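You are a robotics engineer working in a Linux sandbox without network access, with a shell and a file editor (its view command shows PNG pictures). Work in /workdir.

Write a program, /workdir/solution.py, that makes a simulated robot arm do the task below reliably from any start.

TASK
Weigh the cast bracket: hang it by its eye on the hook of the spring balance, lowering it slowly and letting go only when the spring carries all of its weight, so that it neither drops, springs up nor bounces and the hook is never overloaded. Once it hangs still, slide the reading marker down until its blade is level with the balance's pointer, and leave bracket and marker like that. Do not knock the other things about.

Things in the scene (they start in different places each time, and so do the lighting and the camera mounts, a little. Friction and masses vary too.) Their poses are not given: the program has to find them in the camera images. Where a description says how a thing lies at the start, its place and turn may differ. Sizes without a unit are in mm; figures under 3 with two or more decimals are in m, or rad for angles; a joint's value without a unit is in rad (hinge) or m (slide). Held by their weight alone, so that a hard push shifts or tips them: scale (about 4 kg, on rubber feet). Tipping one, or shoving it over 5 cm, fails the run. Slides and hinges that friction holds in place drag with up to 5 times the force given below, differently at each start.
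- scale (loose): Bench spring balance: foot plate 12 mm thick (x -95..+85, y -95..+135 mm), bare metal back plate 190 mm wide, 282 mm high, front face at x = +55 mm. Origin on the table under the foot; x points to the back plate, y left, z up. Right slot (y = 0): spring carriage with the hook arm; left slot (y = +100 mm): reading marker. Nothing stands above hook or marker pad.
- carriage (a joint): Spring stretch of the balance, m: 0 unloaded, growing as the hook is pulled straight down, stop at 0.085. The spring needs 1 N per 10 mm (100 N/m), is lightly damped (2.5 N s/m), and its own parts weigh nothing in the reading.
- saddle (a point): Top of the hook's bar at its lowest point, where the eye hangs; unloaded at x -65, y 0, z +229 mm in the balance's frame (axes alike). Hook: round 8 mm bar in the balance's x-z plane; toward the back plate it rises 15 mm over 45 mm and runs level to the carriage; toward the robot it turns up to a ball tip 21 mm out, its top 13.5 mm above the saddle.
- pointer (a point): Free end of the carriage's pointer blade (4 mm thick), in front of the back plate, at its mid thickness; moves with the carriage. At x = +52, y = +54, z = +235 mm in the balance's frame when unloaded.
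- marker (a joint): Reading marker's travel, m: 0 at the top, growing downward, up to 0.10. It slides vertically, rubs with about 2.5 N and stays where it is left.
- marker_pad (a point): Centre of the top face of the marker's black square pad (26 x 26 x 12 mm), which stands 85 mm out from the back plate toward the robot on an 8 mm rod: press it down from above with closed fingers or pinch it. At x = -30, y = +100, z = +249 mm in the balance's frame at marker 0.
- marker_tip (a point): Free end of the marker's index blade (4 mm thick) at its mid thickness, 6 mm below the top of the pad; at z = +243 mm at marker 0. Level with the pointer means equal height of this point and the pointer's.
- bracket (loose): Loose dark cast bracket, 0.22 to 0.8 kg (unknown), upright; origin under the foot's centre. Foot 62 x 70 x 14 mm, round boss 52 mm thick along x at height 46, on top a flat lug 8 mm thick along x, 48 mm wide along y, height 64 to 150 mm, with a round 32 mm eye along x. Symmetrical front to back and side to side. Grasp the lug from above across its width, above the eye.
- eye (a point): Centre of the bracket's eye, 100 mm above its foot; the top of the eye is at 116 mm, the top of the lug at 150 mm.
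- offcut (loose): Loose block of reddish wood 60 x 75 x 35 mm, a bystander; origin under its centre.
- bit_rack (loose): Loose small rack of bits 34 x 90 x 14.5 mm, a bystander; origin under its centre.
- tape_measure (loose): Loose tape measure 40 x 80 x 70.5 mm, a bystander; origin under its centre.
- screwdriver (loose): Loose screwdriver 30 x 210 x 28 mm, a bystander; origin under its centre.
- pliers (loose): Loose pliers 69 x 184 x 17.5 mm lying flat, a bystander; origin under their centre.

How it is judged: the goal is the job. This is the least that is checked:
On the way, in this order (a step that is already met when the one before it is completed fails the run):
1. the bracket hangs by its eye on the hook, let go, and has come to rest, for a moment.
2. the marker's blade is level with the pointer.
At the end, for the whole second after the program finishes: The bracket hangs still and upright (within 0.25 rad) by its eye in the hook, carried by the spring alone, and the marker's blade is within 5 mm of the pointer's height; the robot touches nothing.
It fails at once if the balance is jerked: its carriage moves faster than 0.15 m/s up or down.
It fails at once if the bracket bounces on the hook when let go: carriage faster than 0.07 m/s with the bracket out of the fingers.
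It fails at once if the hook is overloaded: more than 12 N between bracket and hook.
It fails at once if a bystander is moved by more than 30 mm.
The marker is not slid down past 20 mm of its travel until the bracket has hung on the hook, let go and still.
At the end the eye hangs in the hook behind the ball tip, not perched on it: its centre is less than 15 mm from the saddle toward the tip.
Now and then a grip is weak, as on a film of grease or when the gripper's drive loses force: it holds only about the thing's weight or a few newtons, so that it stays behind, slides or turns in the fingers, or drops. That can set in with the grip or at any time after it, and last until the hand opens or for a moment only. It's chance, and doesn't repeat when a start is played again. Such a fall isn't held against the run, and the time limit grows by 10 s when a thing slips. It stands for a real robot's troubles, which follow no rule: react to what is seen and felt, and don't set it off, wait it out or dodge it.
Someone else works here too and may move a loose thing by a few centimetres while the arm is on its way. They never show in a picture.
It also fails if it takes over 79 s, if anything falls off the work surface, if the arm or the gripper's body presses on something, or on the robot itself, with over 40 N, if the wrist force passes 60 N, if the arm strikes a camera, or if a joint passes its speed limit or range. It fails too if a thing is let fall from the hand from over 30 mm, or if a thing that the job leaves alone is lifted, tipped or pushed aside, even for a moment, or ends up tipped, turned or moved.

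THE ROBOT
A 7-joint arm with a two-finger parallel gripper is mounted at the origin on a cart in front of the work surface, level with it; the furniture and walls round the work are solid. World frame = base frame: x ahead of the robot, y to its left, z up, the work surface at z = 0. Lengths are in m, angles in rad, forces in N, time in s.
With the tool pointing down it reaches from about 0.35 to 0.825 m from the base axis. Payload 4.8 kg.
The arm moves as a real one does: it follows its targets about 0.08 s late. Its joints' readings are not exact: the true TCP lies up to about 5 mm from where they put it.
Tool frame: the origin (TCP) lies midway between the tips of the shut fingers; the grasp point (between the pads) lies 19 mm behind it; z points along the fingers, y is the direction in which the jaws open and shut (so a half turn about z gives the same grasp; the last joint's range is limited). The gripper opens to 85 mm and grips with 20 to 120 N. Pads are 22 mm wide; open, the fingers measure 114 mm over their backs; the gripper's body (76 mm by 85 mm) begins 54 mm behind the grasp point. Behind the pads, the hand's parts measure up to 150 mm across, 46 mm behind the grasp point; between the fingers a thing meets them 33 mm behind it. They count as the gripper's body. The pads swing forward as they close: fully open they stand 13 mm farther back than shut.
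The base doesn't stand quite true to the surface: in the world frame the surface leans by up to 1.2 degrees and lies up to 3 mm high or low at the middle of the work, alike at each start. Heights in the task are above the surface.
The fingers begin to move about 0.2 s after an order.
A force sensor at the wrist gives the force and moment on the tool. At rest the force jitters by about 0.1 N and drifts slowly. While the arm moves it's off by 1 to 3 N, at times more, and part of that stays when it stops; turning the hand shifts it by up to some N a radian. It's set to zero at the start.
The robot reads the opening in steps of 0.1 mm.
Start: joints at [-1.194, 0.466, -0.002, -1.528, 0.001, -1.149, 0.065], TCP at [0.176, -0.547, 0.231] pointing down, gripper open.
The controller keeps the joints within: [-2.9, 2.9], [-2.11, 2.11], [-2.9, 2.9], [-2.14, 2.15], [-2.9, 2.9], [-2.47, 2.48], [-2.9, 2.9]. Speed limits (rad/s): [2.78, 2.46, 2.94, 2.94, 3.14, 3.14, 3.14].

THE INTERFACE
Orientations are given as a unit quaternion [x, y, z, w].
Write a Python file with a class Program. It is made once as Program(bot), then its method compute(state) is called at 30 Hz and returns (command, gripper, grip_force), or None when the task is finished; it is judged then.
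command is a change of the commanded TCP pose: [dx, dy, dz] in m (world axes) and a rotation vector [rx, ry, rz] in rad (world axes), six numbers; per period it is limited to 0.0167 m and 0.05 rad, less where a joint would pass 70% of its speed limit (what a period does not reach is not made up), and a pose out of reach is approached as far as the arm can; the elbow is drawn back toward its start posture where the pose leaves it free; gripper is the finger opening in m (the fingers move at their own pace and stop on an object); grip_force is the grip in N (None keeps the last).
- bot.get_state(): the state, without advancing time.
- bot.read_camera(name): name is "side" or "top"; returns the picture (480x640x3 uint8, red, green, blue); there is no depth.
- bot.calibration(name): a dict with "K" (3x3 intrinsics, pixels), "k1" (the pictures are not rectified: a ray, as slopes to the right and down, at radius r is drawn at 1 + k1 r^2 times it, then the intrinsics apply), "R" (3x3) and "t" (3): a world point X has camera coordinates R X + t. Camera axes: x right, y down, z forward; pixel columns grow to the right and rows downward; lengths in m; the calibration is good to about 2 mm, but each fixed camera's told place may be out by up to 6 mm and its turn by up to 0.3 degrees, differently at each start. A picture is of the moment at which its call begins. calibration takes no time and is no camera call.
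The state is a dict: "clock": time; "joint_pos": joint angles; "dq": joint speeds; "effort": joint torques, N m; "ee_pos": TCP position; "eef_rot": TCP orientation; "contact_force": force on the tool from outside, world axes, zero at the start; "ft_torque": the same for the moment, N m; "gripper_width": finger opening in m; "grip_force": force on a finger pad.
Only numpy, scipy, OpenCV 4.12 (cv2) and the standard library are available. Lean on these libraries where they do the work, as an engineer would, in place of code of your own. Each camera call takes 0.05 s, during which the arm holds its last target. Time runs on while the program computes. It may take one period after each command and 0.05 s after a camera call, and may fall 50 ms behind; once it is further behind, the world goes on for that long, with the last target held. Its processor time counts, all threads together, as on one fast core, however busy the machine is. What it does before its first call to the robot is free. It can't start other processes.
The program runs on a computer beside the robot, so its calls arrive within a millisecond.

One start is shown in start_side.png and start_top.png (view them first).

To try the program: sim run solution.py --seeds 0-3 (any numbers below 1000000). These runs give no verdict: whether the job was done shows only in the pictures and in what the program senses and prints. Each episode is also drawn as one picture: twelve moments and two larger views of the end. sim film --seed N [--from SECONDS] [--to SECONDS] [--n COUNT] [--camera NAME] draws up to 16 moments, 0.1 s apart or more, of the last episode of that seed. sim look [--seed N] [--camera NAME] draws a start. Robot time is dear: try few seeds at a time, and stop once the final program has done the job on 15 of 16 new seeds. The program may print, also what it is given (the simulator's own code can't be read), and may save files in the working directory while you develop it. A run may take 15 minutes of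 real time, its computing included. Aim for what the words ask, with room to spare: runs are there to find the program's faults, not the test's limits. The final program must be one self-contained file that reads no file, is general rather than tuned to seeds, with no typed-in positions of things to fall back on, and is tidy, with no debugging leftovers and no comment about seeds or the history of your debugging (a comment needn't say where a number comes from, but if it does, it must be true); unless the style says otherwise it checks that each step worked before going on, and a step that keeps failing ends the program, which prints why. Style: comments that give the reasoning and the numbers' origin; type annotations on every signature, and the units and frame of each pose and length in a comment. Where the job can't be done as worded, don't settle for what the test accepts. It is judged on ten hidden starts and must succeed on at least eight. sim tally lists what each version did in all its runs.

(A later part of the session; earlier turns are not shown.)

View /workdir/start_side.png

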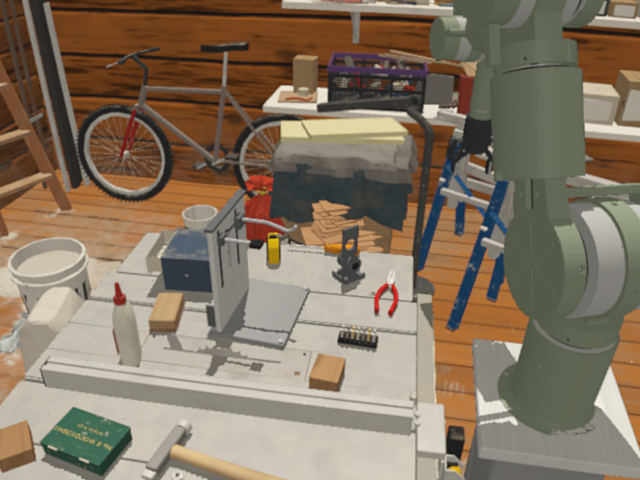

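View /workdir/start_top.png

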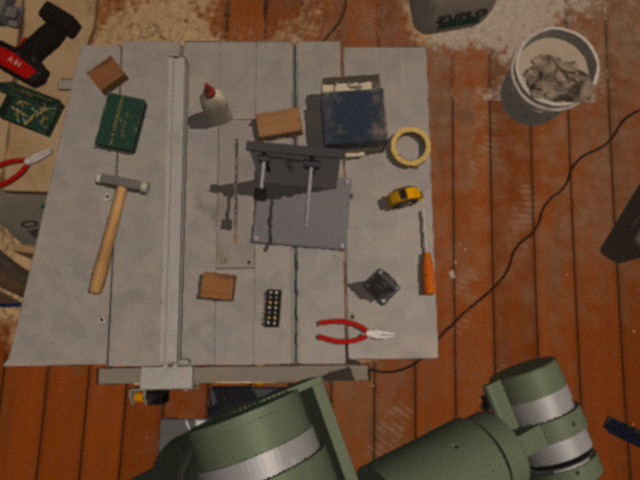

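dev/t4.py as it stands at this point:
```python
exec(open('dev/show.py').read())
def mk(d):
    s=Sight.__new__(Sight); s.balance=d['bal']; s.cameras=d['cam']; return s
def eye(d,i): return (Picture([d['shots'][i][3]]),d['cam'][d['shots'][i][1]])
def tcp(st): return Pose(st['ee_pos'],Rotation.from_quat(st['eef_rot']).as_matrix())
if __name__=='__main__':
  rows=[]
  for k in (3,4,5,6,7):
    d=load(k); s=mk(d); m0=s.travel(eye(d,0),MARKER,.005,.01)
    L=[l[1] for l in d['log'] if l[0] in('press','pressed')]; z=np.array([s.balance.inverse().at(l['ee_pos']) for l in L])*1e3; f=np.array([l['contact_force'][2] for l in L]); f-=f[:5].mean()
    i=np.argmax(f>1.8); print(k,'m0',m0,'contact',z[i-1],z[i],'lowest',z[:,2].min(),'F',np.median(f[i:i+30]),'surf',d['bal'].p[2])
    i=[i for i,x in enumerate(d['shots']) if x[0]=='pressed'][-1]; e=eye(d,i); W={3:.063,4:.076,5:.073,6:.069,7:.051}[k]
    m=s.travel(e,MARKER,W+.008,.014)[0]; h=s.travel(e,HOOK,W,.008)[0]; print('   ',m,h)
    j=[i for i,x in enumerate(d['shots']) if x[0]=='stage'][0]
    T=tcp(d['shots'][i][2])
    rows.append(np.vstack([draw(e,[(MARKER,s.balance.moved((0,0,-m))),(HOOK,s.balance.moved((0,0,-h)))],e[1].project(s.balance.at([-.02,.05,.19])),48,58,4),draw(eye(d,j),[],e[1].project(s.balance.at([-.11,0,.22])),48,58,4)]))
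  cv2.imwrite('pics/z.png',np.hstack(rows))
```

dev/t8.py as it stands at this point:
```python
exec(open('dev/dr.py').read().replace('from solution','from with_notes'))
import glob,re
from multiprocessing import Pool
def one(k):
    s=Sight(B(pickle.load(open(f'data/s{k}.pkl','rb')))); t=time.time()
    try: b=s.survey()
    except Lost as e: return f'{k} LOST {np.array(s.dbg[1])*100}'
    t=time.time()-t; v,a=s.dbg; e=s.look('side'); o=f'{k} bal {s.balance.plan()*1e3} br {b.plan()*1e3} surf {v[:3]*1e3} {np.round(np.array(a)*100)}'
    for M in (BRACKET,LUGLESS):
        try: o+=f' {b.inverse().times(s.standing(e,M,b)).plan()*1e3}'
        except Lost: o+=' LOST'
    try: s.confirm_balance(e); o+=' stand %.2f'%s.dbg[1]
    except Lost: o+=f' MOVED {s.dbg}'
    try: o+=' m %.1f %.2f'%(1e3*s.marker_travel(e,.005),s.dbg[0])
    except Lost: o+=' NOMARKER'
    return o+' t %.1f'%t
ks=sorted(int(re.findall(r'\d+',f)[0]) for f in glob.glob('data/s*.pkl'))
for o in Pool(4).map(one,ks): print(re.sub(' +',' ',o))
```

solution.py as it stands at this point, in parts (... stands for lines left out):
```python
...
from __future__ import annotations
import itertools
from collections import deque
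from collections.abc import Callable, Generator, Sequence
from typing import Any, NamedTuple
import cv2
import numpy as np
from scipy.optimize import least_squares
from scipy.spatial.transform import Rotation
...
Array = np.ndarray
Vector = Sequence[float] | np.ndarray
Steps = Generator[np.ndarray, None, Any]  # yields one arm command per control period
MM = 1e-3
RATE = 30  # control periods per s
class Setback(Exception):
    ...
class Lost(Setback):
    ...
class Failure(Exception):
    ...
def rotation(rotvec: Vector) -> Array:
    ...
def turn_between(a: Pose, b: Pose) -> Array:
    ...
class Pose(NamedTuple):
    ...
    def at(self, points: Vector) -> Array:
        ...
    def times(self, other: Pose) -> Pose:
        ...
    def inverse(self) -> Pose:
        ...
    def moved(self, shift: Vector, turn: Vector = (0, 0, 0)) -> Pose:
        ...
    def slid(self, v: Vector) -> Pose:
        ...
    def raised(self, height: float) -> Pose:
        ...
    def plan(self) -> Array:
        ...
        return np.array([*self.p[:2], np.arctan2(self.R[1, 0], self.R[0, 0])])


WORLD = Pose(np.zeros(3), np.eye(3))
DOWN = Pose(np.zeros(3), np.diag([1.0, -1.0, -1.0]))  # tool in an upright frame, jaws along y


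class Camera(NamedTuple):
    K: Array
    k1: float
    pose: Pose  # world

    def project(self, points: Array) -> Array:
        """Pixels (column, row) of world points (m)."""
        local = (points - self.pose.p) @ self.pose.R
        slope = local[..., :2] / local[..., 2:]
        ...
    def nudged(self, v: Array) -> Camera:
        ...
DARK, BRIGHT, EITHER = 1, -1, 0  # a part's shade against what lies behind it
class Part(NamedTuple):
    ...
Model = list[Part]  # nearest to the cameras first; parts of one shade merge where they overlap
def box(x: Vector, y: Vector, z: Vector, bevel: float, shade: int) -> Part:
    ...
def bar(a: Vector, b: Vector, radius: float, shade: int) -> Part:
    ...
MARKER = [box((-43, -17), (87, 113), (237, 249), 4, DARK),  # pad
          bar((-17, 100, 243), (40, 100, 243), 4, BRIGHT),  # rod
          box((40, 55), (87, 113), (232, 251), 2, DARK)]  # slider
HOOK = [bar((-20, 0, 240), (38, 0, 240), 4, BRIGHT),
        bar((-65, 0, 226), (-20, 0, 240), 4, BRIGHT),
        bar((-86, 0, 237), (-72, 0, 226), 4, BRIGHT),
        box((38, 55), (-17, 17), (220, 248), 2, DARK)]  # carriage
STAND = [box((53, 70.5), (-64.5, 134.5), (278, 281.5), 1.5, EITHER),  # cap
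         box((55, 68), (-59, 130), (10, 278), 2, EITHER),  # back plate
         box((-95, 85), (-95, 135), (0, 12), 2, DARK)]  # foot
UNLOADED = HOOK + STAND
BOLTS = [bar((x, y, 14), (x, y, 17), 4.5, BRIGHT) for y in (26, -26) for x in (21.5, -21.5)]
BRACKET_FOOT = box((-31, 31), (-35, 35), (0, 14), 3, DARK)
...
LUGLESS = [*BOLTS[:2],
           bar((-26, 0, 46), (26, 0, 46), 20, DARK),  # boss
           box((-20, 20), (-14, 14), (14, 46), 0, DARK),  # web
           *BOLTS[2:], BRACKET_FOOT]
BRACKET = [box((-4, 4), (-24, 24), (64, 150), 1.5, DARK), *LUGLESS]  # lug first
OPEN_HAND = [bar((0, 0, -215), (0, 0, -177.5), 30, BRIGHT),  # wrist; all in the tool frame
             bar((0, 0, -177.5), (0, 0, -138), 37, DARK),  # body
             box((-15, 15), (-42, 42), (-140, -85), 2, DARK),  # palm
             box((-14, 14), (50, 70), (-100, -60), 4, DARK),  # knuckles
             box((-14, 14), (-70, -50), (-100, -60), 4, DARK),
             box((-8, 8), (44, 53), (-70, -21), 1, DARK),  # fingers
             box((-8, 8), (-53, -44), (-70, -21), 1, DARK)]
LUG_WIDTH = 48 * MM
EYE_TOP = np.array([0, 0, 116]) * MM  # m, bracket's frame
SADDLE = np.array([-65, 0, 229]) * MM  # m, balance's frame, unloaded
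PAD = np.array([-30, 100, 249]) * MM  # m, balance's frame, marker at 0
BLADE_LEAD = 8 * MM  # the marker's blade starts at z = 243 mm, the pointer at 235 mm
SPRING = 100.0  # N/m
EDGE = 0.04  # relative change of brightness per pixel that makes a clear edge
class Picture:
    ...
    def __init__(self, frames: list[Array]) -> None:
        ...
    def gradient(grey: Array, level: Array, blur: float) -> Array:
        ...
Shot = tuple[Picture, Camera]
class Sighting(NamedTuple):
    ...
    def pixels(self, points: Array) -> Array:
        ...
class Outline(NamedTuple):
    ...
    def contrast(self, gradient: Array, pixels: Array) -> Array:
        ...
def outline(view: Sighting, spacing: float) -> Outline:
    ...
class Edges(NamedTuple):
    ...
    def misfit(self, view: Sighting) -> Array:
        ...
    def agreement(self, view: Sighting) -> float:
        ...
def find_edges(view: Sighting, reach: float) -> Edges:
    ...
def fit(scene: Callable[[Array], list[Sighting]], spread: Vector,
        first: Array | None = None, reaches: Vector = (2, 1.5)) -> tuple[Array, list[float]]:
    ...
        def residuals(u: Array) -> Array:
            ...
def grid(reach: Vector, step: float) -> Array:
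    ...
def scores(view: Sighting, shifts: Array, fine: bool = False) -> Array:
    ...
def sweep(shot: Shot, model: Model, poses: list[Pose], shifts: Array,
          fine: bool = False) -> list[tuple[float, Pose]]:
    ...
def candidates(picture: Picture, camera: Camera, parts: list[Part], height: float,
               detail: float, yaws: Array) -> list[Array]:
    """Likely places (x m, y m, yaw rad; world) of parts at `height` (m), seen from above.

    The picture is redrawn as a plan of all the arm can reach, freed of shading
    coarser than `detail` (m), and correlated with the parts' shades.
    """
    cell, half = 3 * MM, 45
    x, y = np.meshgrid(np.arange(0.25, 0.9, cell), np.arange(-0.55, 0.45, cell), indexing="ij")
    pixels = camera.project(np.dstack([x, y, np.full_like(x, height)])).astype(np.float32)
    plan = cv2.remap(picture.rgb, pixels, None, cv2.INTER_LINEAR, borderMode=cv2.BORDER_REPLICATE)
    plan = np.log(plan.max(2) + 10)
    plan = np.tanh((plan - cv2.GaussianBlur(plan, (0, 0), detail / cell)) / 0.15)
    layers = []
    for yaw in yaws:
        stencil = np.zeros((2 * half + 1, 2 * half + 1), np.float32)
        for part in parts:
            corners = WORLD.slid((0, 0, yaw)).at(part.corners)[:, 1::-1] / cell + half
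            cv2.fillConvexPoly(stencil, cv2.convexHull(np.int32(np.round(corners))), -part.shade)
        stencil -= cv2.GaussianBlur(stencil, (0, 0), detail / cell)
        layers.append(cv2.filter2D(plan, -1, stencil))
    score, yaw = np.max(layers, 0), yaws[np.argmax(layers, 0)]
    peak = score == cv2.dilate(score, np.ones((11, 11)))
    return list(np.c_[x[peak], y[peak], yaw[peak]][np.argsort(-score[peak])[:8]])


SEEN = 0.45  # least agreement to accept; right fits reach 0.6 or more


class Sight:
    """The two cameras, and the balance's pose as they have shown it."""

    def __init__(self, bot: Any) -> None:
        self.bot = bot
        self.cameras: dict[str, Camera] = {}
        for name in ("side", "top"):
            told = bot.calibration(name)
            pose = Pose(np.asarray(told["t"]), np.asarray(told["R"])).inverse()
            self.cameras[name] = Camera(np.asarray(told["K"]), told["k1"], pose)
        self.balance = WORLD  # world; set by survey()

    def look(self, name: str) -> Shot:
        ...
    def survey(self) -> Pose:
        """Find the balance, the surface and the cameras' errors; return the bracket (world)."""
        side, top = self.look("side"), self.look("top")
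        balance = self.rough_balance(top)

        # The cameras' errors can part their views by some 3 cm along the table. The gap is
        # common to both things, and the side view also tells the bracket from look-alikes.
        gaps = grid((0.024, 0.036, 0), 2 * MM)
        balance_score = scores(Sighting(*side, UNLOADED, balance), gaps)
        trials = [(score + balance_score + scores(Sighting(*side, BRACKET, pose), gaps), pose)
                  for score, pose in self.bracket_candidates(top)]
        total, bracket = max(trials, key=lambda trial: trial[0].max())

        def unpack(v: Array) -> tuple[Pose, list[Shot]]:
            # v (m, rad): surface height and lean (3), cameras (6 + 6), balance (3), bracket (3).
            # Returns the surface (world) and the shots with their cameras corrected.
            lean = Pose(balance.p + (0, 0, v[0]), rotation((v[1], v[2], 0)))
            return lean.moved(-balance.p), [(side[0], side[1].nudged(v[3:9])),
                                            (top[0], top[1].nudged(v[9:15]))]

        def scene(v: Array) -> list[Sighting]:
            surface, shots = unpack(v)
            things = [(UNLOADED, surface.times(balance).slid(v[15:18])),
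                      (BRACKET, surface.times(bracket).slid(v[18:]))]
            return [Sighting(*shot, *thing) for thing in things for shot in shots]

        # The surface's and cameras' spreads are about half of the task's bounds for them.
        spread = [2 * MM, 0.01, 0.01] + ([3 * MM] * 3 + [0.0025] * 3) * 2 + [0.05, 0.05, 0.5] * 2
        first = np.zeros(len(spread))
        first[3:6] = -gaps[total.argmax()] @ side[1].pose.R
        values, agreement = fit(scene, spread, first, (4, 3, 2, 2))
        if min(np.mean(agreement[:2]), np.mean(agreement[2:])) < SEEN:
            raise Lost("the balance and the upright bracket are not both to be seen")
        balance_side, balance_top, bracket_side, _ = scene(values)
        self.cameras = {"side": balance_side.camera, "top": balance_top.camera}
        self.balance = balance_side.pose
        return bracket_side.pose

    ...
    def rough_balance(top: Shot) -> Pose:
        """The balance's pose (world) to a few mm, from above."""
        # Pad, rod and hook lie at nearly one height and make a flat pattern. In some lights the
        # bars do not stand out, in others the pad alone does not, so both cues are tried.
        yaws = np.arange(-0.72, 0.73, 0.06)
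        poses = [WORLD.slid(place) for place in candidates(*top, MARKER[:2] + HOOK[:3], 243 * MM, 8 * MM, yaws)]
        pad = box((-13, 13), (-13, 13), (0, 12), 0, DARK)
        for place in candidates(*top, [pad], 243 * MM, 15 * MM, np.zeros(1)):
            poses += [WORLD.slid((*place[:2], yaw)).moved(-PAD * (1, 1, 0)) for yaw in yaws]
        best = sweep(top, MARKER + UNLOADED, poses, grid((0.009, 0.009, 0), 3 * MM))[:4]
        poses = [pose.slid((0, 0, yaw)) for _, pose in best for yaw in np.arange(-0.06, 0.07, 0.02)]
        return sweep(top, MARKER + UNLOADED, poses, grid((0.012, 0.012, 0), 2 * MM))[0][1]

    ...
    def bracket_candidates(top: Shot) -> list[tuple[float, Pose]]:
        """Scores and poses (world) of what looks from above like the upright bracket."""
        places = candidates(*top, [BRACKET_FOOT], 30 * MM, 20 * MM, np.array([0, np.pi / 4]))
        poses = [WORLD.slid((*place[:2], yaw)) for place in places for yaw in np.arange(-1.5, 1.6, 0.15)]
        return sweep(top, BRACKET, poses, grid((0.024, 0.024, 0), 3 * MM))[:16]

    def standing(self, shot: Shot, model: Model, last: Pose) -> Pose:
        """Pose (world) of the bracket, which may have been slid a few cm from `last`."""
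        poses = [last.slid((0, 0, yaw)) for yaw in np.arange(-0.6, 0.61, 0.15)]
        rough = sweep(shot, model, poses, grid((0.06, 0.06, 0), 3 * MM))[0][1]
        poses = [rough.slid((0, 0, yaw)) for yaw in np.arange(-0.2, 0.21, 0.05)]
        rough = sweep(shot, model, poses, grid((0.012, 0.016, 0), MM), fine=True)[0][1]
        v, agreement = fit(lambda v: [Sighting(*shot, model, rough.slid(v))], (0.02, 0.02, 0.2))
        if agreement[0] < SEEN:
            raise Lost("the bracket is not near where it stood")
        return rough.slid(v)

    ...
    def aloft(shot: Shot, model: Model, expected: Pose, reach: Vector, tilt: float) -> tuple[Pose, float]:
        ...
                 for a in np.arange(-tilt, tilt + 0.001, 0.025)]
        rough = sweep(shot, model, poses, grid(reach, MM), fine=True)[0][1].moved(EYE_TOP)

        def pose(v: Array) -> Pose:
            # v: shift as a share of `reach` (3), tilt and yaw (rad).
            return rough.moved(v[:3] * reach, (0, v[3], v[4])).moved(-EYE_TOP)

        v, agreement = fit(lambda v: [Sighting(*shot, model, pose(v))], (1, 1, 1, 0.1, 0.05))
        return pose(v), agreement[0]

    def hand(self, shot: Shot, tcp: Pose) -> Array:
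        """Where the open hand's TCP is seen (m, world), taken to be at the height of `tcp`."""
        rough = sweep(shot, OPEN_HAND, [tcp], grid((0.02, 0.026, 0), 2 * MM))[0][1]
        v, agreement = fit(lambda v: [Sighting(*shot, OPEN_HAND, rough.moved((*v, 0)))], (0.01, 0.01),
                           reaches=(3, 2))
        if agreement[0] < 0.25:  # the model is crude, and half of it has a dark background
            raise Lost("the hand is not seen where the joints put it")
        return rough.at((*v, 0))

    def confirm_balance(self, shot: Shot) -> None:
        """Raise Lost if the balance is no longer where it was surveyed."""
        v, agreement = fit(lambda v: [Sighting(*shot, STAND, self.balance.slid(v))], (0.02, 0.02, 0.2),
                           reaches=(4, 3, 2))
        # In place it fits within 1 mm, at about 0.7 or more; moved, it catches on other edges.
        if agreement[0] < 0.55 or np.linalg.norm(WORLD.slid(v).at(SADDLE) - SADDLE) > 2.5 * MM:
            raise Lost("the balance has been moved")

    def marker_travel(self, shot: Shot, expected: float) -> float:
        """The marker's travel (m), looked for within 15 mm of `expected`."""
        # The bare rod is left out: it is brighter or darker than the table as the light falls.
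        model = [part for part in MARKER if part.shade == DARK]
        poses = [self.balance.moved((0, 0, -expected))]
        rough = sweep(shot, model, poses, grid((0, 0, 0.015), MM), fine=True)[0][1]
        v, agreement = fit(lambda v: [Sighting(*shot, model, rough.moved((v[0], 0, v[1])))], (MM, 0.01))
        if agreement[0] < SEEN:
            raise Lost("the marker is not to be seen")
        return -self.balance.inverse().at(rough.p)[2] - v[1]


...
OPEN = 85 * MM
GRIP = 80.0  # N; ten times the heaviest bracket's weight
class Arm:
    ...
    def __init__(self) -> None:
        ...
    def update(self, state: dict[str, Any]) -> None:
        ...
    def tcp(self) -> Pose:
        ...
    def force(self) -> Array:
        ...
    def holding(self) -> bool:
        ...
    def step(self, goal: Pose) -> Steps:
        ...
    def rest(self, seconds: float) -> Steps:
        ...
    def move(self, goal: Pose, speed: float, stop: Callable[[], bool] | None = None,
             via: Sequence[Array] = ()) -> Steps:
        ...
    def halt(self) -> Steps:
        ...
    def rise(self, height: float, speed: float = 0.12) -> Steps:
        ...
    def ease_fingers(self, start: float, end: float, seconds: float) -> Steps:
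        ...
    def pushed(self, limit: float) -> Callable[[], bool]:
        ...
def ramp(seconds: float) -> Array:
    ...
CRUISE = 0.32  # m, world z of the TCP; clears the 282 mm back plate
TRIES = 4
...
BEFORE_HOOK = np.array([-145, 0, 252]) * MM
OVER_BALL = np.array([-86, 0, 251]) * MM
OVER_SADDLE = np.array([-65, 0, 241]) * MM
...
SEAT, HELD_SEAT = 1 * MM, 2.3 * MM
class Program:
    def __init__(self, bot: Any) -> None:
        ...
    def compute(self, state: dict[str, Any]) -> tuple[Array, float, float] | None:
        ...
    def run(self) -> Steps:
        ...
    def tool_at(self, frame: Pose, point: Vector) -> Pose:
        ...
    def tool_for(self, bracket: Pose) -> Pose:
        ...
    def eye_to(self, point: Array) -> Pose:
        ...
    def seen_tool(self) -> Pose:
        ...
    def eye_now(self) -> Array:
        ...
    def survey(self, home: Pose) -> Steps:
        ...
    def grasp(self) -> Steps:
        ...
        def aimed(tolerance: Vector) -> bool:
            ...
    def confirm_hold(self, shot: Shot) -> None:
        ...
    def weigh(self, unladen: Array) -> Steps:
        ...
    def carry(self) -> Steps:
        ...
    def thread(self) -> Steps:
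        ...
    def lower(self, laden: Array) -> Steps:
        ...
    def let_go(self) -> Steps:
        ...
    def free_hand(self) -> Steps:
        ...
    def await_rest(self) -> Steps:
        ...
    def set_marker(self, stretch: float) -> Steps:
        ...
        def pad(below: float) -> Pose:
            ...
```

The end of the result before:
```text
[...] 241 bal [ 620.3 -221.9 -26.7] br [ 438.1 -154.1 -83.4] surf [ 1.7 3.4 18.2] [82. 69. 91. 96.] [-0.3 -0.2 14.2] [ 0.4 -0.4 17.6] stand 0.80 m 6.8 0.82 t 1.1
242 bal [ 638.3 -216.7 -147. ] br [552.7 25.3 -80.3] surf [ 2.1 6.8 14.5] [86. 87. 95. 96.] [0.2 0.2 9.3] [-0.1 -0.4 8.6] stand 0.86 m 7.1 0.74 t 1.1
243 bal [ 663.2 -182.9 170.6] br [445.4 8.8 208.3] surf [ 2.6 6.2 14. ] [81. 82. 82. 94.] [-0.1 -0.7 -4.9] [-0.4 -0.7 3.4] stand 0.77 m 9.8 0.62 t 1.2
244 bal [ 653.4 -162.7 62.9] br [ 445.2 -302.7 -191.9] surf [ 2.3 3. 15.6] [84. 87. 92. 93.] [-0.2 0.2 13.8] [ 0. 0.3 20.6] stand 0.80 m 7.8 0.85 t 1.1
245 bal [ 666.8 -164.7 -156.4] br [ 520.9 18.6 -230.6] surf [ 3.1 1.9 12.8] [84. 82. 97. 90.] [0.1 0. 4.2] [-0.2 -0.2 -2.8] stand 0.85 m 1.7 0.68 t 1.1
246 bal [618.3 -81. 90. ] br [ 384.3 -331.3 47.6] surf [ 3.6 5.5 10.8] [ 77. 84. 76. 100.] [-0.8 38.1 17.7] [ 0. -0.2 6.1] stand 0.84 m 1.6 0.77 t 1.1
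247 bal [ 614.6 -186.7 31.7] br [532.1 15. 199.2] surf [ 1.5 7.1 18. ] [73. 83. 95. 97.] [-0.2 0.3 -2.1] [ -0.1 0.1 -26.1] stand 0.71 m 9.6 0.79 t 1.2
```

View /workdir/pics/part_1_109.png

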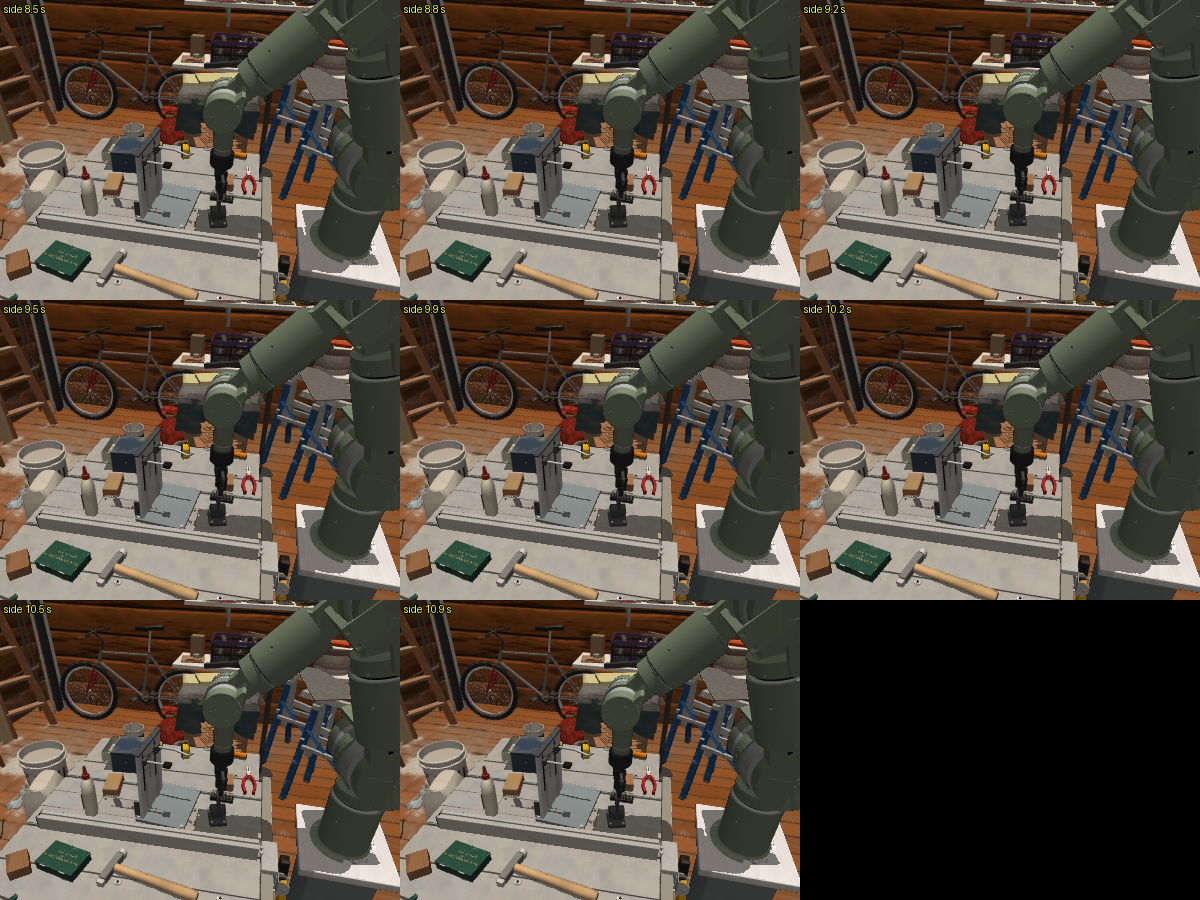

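```bash
cd /workdir; cat > dev/strip.sh <<'E'
python3 - <<'P'
import re
s=open('/workdir/dev/with_notes.py').read()
s=re.sub(r'(?m)^ *self\.note\(.*\n','',s); s=re.sub(r'(?m)^ *self\.dbg ?=.*\n','',s)
s=s.replace('''    def note(self, *a: Any) -> None:
        pass

''','')
open('/workdir/solution.py','w').write(s)
P
E
cp solution.py /tmp/a.py; bash dev/strip.sh; diff solution.py /tmp/a.py; python3 - <<'E'
f='dev/with_notes.py'; s=open(f).read()
def rep(a,b):
    global s
    assert s.count(a)>=1,a
    s=s.replace(a,b)
def between(a,b,new):
    global s
    i=s.index(a); j=s.index(b,i); s=s[:i]+new+s[j:]
rep('''SEEN = 0.45''','''# The table top in the world, which leans alike at each start: the mean of some sixty
# surveys. Each survey sets out from it and refines it.
SURFACE = WORLD.moved((0, 0, 12.3 * MM), (0.0055, 0.0137, 0))
SEEN = 0.45''')
rep('''            lean = Pose(balance.p + (0, 0, v[0]), rotation((v[1], v[2], 0)))''','''            lean = Pose(balance.p + (0, 0, v[0]), rotation((v[1], v[2], 0)))''')
rep("# Returns the surface (world) and","# Returns the surface's correction (world) and")
rep("# The surface's and cameras' spreads are about half of the task's bounds for them.","# The cameras' spreads are half of the task's bounds, the surface's the surveys' scatter.")
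rep("[2 * MM, 0.01, 0.01] +","[1 * MM, 0.004, 0.004] +")
rep("poses = [WORLD.slid(place) for place in candidates(*top, MARKER[:2] + HOOK[:3], 243 * MM, 8 * MM, yaws)]","places = candidates(*top, MARKER[:2] + HOOK[:3], 243 * MM, 8 * MM, yaws)\n        poses = [SURFACE.slid(place) for place in places]")
rep("poses += [WORLD.slid(","poses += [SURFACE.slid(")
rep("poses = [WORLD.slid((*place[:2], yaw)) for place","poses = [SURFACE.slid((*place[:2], yaw)) for place")
rep("camera.project(np.dstack([x, y, np.full_like(x, height)])).astype","camera.project(SURFACE.at(np.dstack([x, y, np.full_like(x, height)]))).astype")
rep("(x m, y m, yaw rad; world) of parts at `height` (m), seen","(x m, y m, yaw rad; on the table) of parts at `height` (m), seen")
i=s.index("# The table top in the world"); j=s.index("SEEN = 0.45"); blk=s[i:j]; s=s[:i]+s[j:]
rep("\n\nclass Camera(",blk+"\n\nclass Camera(")
between("        rough = sweep(shot, model, poses, grid((0.06","        v, agreement",'''        # The coarse search can be fooled by clutter, so its best few and the old place compete.
        places = [last] + [pose for _, pose in sweep(shot, model, poses, grid((0.06, 0.06, 0), 3 * MM))[:3]]
        poses = [place.slid((0, 0, yaw)) for place in places for yaw in np.arange(-0.15, 0.16, 0.05)]
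        rough = sweep(shot, model, poses, grid((0.006, 0.012, 0), MM), fine=True)[0][1]
''')
between("    def confirm_balance(","    def marker_travel",'''    def stand_agreement(self, shot: Shot) -> float:
        """How well a picture agrees with the balance's fixed parts being where they were surveyed."""
        view = Sighting(*shot, STAND, self.balance)
        return find_edges(view, 2).agreement(view)

    def confirm_balance(self, shot: Shot) -> None:
        """Raise Lost if the balance is no longer where it was surveyed."""
        self.dbg = (self.stand_agreement(shot) / self.surveyed_agreement,)
        if self.stand_agreement(shot) < 0.7 * self.surveyed_agreement:
            raise Lost("the balance has been moved")

''')
rep("        self.balance = balance_side.pose\n","        self.balance = balance_side.pose\n        self.surveyed_agreement = self.stand_agreement((side[0], self.cameras[\"side\"]))\n")
rep("        self.balance = WORLD  # world; set by survey()\n","        self.balance = WORLD  # world; set by survey()\n        self.surveyed_agreement = 0.0  # stand_agreement() at the survey\n")
open(f,'w').write(s)
E
sed -i "s/s.dbg\[1\]$/s.dbg[0]/; s/' stand %.2f'%s.dbg\[1\]/' stand %.2f'%s.surveyed_agreement/" dev/t8.py; bash dev/strip.sh; python3 dev/t8.py
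cat > dev/t9.py <<'E'
exec(open('dev/t4.py').read().split("if __name__")[0])
for k in (3,4,5,6,7,8,9,10,11,20,21,22,23,24,25,26,27):
    d=load(k); S=d['shots']
    class Bo:
        i=0
        def calibration(s,n): return d['cal'][n]
        def read_camera(s,n): s.i+=1; return S[s.i-1][3]
    s=Sight(Bo()); s.survey(); bal=s.balance
    E=[(Picture([x[3]]),s.cameras['side']) for x in S if x[0] in('stage','tare') and x[1]=='side']
    same=[s.stand_agreement(e)/s.surveyed_agreement for e in E]; mv=[]
    for a in np.arange(0,6.28,.2):
        for r in (.015,.025,.035):
            s.balance=bal.slid((r*np.cos(a),r*np.sin(a),0)); mv.append(s.stand_agreement(E[0])/s.surveyed_agreement)
    print(k,np.array(same)*100,np.sort(mv)[-4:]*100)
E
python3 dev/t9.py
```

```text
0 bal [ 685.1 -123.1 -196.3] br [ 515.7 -298.8 225.7] surf [ 0.2 -3.6 3.7] [79. 80. 81. 89.] [-0. -0.9 -5.9] [-0.1 -0.9 -8.9] stand 1.00 m 1.1 0.76 t 1.1
1 bal [671.7 -56.8 181.3] br [ 444.8 -154.2 371.1] surf [0.6 1.8 2.4] [78. 82. 96. 97.] [ 0. 0.1 -11. ] [ -0.1 -0.1 -23.5] stand 1.00 m 9.0 0.67 t 1.1
2 bal [ 658.2 -211. -165.6] br [ 442.4 -133.6 -369.5] surf [ 0.3 0.8 -1.8] [81. 74. 94. 88.] [ 0.2 -0.3 8.9] [ 0.3 -0.4 3.6] stand 1.00 m 7.0 0.74 t 1.1
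3 bal [ 647.8 -108.9 35.6] br [ 485. -200.4 -158.1] surf [ 0.9 -1.3 0.3] [ 87. 81. 98. 100.] [-0.1 0.4 16.2] [-0. -0.1 5.9] stand 1.00 m 7.1 0.74 t 1.1
4 bal [ 690.1 -162.2 -171. ] br [ 460.7 -237.6 -281.3] surf [0.1 0.1 0.6] [78. 82. 94. 98.] [ 0.2 -0.4 13.1] [ 0. -0.6 9. ] stand 1.00 m 8.6 0.72 t 1.1
5 bal [ 686.4 -134.8 -84.3] br [ 524.6 -50.1 -701.6] surf [ 0.2 0.7 -4.3] [78. 84. 86. 86.] [-0.2 0.1 14.1] [ -0.7 -0.3 -20.4] stand 1.00 m 10.1 0.69 t 1.1
6 bal [659.5 -92.1 -48. ] br [481.2 -78.4 -88.8] surf [ 1. -0.7 -1. ] [85. 87. 96. 98.] [0.1 0.2 4.9] [0.3 0. 6.7] stand 1.00 m 10.3 0.79 t 1.1
7 bal [ 659.8 -45.1 -103.8] br [ 510.1 -206.3 644.9] surf [ 0.6 -0.8 -2.8] [ 70. 77. 96. 100.] [ 0.1 0.6 -17.1] [ -0.1 0. -16.7] stand 1.00 m 5.5 0.67 t 1.1
8 bal [ 606.4 -201.5 115.3] br [492.6 17.3 -28.7] surf [0.8 0.6 1.3] [84. 92. 97. 94.] [ 0.2 0.2 12. ] [ 0.2 -0.3 18.7] stand 1.00 m 2.8 0.66 t 1.1
9 bal [ 650. -243.7 114.7] br [ 515.2 -51.7 -103.5] surf [0.1 1.4 4.2] [73. 87. 94. 99.] [ 0.1 -0.4 4. ] [ 0.3 -0.7 11.3] stand 1.00 m 8.3 0.89 t 1.1
10 bal [ 654.3 -178.5 -139.8] br [ 462.5 -290.5 19.9] surf [0.2 4. 0.1] [85. 87. 95. 88.] [ 0. -0.4 0.8] [ 0. -0.6 3.5] stand 1.00 m 8.6 0.78 t 1.1
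11 bal [ 646.3 -167.8 -191.2] br [ 423.7 49.9 -126.7] surf [ 0.4 -0.8 1.3] [78. 71. 84. 83.] [ 0.1 -0.5 2.6] [ 0.2 -1. 10.5] stand 1.00 m 2.5 0.82 t 1.2
12 bal [ 602.8 -63. -126.8] br [ 431. -317. -351.2] surf [ 0.3 -0.3 1.2] [ 74. 80. 89. 100.] [ 0.1 -0.5 12.6] LOST stand 1.00 m 3.5 0.82 t 1.1
13 bal [ 646.5 -228. -95.1] br [ 463.8 -264. -363.9] surf [0.8 1.4 0.7] [ 84. 90. 81. 100.] [ 0.5 -0.5 5.4] [ 0.2 -0.7 -2.5] stand 1.00 m 4.7 0.74 t 1.1
111 bal [ 598.9 -262.6 60.7] br [503.4 -20.9 291. ] surf [ 0.3 1. -3.5] [ 75. 82. 98. 100.] [ 0. -0.1 -8.7] [-0.1 -0.2 3.3] stand 1.00 m 3.7 0.89 t 1.1
200 bal [ 637. -203.3 -130.1] br [505.4 25.6 132.1] surf [ 0.6 -0.3 -3.4] [85. 88. 97. 97.] [ 0.1 -0.1 9.2] [ 0.2 -0.7 -7.1] stand 1.00 m 9.0 0.72 t 1.1
201 bal [ 626.5 -142.1 37.3] br [ 463.2 -99.1 -136.5] surf [ 0.5 0.8 -2.4] [ 77. 91. 100. 100.] [-0.2 0.7 6.9] [-0.3 -0.1 -0.4] stand 1.00 m 0.7 0.75 t 1.1
202 bal [ 666.6 -162.4 78.9] br [ 477.3 -298.4 297.3] surf [0.7 2.4 1.3] [83. 83. 86. 87.] [ 0.2 1. -18.6] [ 0.4 1.1 -20.5] stand 1.00 m 3.9 0.82 t 1.1
203 bal [ 683.1 -172.4 -110.2] br [416.5 -17.3 89.3] surf [ 0.5 1.2 -2.4] [78. 69. 66. 94.] [ -0.7 0.3 -37.2] [ -0.1 0.4 -18.9] stand 1.00 m 8.9 0.78 t 1.0
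204 bal [ 667.6 -77.1 -112. ] br [ 470.2 42.6 -125. ] surf [ 0.2 -0.2 -1.3] [78. 74. 89. 85.] [ 0.1 -0.3 2.2] [ 0.1 -0.6 18.6] stand 1.00 m 2.9 0.82 t 1.1
205 bal [ 694.3 -186.4 -124.3] br [ 531.9 -93.4 -572.6] surf [-0.2 -3. -3.3] [ 81. 76. 100. 90.] [ 0.4 -0.6 0.7] [ 0.4 -0.8 3.2] stand 1.00 m 7.9 0.90 t 1.1
206 bal [ 689.1 -170.7 -68.1] br [ 373.6 -194.5 339.5] surf [0.7 2. 3. ] [84. 79. 91. 96.] [-0.1 0.5 -7.9] [0.6 0.2 3.4] stand 1.00 m 1.6 0.72 t 1.0
207 bal [ 660.4 -159.3 34.8] br [ 464.1 -213.5 78.9] surf [0.5 4.9 3.7] [80. 72. 96. 95.] [ 0. 0.4 14.4] [ 0. -0.1 -0.6] stand 1.00 m 6.8 0.75 t 1.1
208 bal [631.6 -53.6 21.2] br [ 470.4 -374.6 532. ] surf [ 0.7 -0.7 -1.7] [78. 80. 85. 95.] [ 0.1 0.3 -21.2] [ 0.2 0.2 -38.5] stand 1.00 m 3.7 0.75 t 1.0
209 bal [ 655.3 -63.8 -197.7] br [ 479.7 -186.7 458.3] surf [ 0.9 -0. 3.8] [81. 82. 95. 98.] [ 0. 0.6 -7.1] [ -0.2 0.1 -15.7] stand 1.00 m 3.8 0.82 t 1.1
210 bal [632.4 -37.9 50.4] br [ 391. -350.9 -447.3] surf [ 0.7 -0.7 0.3] [ 75. 89. 89. 100.] [-0.5 0.6 5.7] [-0.5 0.9 27.9] stand 1.00 m 9.8 0.82 t 1.1
211 bal [ 669.6 -134.9 58.8] br [465.5 26.9 100. ] surf [0.6 5. 7.6] [71. 78. 94. 91.] [-0.1 0.1 -5.4] [-0.2 -0. -9.6] stand 1.00 m 7.1 0.80 t 1.2
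212 bal [ 658.7 -244.1 116.4] br [ 437.6 -222.9 122.9] surf [ 0.4 4.7 -1.4] [80. 78. 92. 78.] [ 0.3 -2.7 -0.1] [ 0.5 -3.1 25.3] stand 1.00 m 6.6 0.74 t 1.1
213 bal [ 650.6 -203.6 -37.2] br [ 538.6 22.5 -160.4] surf [0.8 1.8 3.6] [81. 82. 94. 92.] [0.1 0. 2.7] [-0. -0.3 -1.8] stand 1.00 m 3.5 0.74 t 1.1
214 bal [668. -88.8 161.6] br [ 459.2 -220.8 -431.4] surf [ 0.9 0.1 -2.4] [79. 87. 95. 91.] [-0.2 0.2 11.8] [-0.2 0.2 30.6] stand 1.00 m 7.1 0.73 t 1.1
215 bal [ 602. -189.5 144.6] br [489.8 44.6 -67.2] surf [0.7 2.1 2.7] [81. 84. 92. 87.] [ 0.1 -0.4 0. ] [ 0.5 -1.3 3.4] stand 1.00 m 6.0 0.95 t 1.1
216 bal [ 613.8 -253.9 43.6] br [ 400. -321.4 -332.5] surf [0.8 1.7 4. ] [86. 89. 86. 97.] [-0.8 1.1 0.1] [-0.2 1.3 16.3] stand 1.00 m 6.7 0.79 t 1.1
217 bal [ 677.9 -137.6 67.2] br [ 431.6 -339.6 131.2] surf [ 0.2 -1.1 -2.6] [ 81. 86. 82. 100.] [-0. -0. -9.8] [-0.1 -0.1 0.9] stand 1.00 m 8.4 0.78 t 1.1
218 bal [ 646.9 -156.9 54. ] br [ 446.1 -170.7 -394.3] surf [ 0.5 -0.2 4.1] [77. 78. 98. 90.] [-0.3 0.8 4.9] [-0.4 0.4 -3.9] stand 1.00 m 9.0 0.88 t 1.1
219 bal [ 629.8 -216.8 199.2] br [ 443.4 -152.7 -268. ] surf [0.4 0.8 0.7] [87. 88. 98. 93.] [-0.1 0.3 8.6] [-0.1 0.1 6.6] stand 1.00 m 9.0 0.71 t 1.1
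220 bal [ 655.6 -122.9 170.1] br [ 475.9 -265.1 362.2] surf [ 0.4 -2.4 2.7] [87. 91. 95. 97.] [ 0.1 0.1 -8.1] [-0.5 0.4 -1.7] stand 1.00 m 4.0 0.88 t 1.1
221 bal [ 612.8 -141.8 66.6] br [ 424.8 9.8 -461.8] surf [ 0.5 -0.5 -1.1] [ 81. 89. 100. 93.] [-0. 0. 4.7] [ 0.3 -0.2 16.8] stand 1.00 m 3.3 0.68 t 1.1
222 bal [ 589.4 -257.3 151.4] br [509.4 -11.2 150.3] surf [ 0.4 -0.5 0.8] [75. 84. 97. 96.] [0.1 0.4 4.9] [ 0.1 -0.2 -6.1] stand 1.00 m 1.1 0.84 t 1.0
223 bal [678.4 -54.3 -72.7] br [ 414.4 -132.2 524.9] surf [ 0.6 3.5 -0.4] [72. 62. 90. 91.] [ 0.2 0.1 -20.3] [ 0.3 -0.3 -37.7] stand 1.00 m 6.6 0.80 t 1.1
224 bal [ 668.3 -178.6 -155.1] br [445.8 49.5 523.3] surf [0.5 1.6 4.3] [ 86. 82. 89. 100.] [ 0.1 0.1 -11.3] [ 0.1 -0.3 -16.6] stand 1.00 m 5.9 0.80 t 1.1
225 bal [ 652.9 -79.9 -109.5] br [455.4 2.1 281.5] surf [ 0.5 -0.8 -2.6] [ 82. 82. 100. 99.] [ 0.1 -0.5 -10.9] [-0. -1.2 -0.8] stand 1.00 m 5.7 0.73 t 1.1
226 bal [ 598.8 -230.6 133.5] br [ 425.9 24.4 -284.4] surf [ 0.9 0.3 -0.9] [88. 91. 95. 78.] [-0. 0.1 3.6] [ 0.2 -0.1 13.2] stand 1.00 m 2.0 0.63 t 1.1
227 bal [615. -99.5 -51.4] br [ 426.3 -265.7 405.1] surf [ 1. -1.1 3.8] [83. 89. 96. 95.] [-0.2 -0.4 -3.6] [-0.2 -0.7 2.4] stand 1.00 m 4.6 0.74 t 1.1
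228 bal [ 621.2 -191.5 -89. ] br [466.8 29.1 606.5] surf [1.1 0.2 3.9] [86. 84. 87. 90.] [-0.2 -0.5 -1.2] [ -0.3 -0.8 -15.5] stand 1.00 m 1.1 0.75 t 1.1
229 bal [693.5 -45. -76.6] br [ 520.2 -7.9 -412. ] surf [0.4 1.5 0.5] [73. 76. 97. 83.] [-0.2 0.2 2.6] [-0.2 0. -2.6] stand 1.00 m 11.5 0.75 t 1.1
230 bal [ 659.7 -109. 201.2] br [ 500.4 -218. 447. ] surf [ 0.5 3.2 -2.4] [83. 89. 93. 93.] [ 0. -0.4 -16.5] [ -0.5 -0.7 -13.8] stand 1.00 m 5.4 0.74 t 1.1
231 bal [666.5 -60. -32.1] br [ 544.4 -235.4 -446.6] surf [ 0.7 1.5 -2.7] [73. 79. 88. 99.] [ 0.1 0.2 18.6] [-0.6 -0.2 -4. ] stand 1.00 m 4.1 0.73 t 1.1
232 bal [ 660.6 -186.8 -98.8] br [481.9 60. -1.5] surf [ 0.6 0.7 -1.6] [87. 88. 79. 91.] [-0.9 7. 22.2] [-0.7 7.3 31.5] stand 1.00 m 6.4 0.74 t 1.1
233 bal [644. -76.6 -19.1] br [487.8 -72.2 -49.8] surf [ 0.5 1.3 -3.3] [77. 68. 99. 98.] [ 0.3 -0.6 11.5] [ 0.5 -0.9 12.5] stand 1.00 m 6.1 0.84 t 1.1
234 bal [ 680.7 -141.5 -86.6] br [ 508.3 -129.5 -123.7] surf [-0.1 -3.2 -1. ] [76. 77. 90. 94.] [ 0.2 -1.1 8.8] [ 0.2 -1.6 6.9] stand 1.00 m 7.4 0.90 t 1.1
235 bal [ 633.9 -92.2 -159.2] br [ 457.1 -219.4 -108.5] surf [ 0.7 -4.3 -0.2] [86. 83. 96. 89.] [ 0.1 -0.6 11.9] [ 0.1 -0.9 4. ] stand 1.00 m 2.6 0.76 t 1.1
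236 bal [624.1 -84.1 99. ] br [456.9 31.2 180.4] surf [ 0.7 -0.2 -2.5] [77. 87. 91. 93.] [-0. -0.6 -7. ] [ 0.4 -1.3 17.7] stand 1.00 m 3.2 0.62 t 1.0
237 bal [ 636.6 -244.6 117. ] br [ 541.2 20.8 -417.4] surf [ 0.5 -0.1 2.2] [85. 87. 95. 86.] [-0.2 0.1 2.5] [-0.4 -0.2 1. ] stand 1.00 m 3.0 0.84 t 1.1
238 bal [ 660.4 -137. 37.6] br [ 491.8 6.1 -332.6] surf [ 0.2 -0.4 0.2] [81. 86. 98. 83.] [ 0.1 -0.1 2.2] [ 0.3 -0.2 3.2] stand 1.00 m 8.4 0.79 t 1.1
239 bal [655.9 -85.6 -31.4] br [ 490.8 -45.7 -503.9] surf [ 0.3 -1.5 -0.8] [79. 78. 87. 88.] [-0.3 0.4 6.3] [-0.3 0.2 -4.7] stand 1.00 m 5.1 0.73 t 1.1
240 bal [ 626.8 -192.2 -34.2] br [423. -6.2 313.1] surf [0.5 0.9 3.8] [85. 86. 88. 96.] [ 0.2 0.6 -6.9] [ 0.2 -0.6 -10. ] stand 1.00 m 7.0 0.71 t 1.1
241 bal [ 620.8 -221.7 -27.3] br [ 438.6 -154. -83.2] surf [ 0.4 -1.3 4.5] [83. 68. 91. 96.] [-0.2 -0.1 13.8] [ 0.4 -0.3 18.2] stand 1.00 m 6.9 0.82 t 1.1
242 bal [ 638. -216.9 -147.1] br [552.5 25.1 -80.5] surf [0.4 1.1 1. ] [85. 87. 95. 96.] [0.2 0.2 9.5] [-0.1 -0.4 8.1] stand 1.00 m 7.1 0.74 t 1.1
243 bal [ 662.8 -182.8 170.6] br [445.1 9. 208.2] surf [0.6 0.8 1. ] [82. 81. 82. 94.] [-0.1 -0.7 -4. ] [-0.4 -0.7 3.9] stand 1.00 m 9.9 0.62 t 1.1
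244 bal [ 653.3 -162.2 63. ] br [ 445.2 -302.3 -191.9] surf [ 0.5 -1.7 2. ] [84. 87. 92. 93.] [-0.2 0.2 14.2] [ 0.1 0.2 20.4] stand 1.00 m 7.9 0.85 t 1.1
245 bal [ 666.5 -164.1 -156.2] br [ 520.6 19.2 -230.2] surf [ 0.7 -2.3 -0. ] [85. 82. 97. 90.] [0. 0.1 4.1] [-0.2 -0.2 -3. ] stand 1.00 m 1.9 0.70 t 1.1
246 bal [617.5 -81. 90.1] br [ 383.7 -331.3 47.7] surf [ 0.8 0.2 -1.9] [ 77. 84. 76. 100.] [-0.8 38.1 17.8] [-0.1 -0.2 -0.6] stand 1.00 m 1.7 0.77 t 1.1
247 bal [ 614.6 -186.7 31.6] br [532.1 14.8 199.6] surf [0.3 1.4 3.4] [73. 82. 95. 97.] [-0.2 0.3 -3.5] [ -0.2 0.1 -26.5] stand 1.00 m 9.7 0.78 t 1.1
3 [100.] [45.5 45.9 46.2 50.4]
4 [ 98.2  99.1 102.2] [55.2 56.1 56.9 61.1]
5 [102.5 100. ] [52.6 57.1 57.7 60. ]
6 [100.4 100.4] [48.3 49.7 50.6 51.7]
7 [98.9 99.2] [53.3 53.3 53.9 62.1]
8 [99.6 98.3] [55.4 55.6 56.2 68.6]
9 [111.4 110.3] [66.5 71.6 71.9 73. ]
10 [102.9  99.2] [52.  52.6 53.9 56.3]
11 [100.  102.3] [60.3 66.5 68.1 72. ]
20 [101.6 105.2] [54.  58.7 59.  66.7]
21 [98.4 98. ] [49.8 49.9 59.  59.1]
22 [98.8 97.3 99.2 96.1] [46.8 48.2 54.2 60. ]
23 [ 93.6 100. ] [58.2 58.7 63.  73.1]
24 [98.3 99.1] [56.  57.3 60.1 60.9]
25 [100.  103.9] [67.7 68.2 68.4 69.9]
26 [93.2 86.1] [49.6 49.6 53.8 58.2]
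27 [100.   99.6] [49.8 50.4 51.1 53.4]
```

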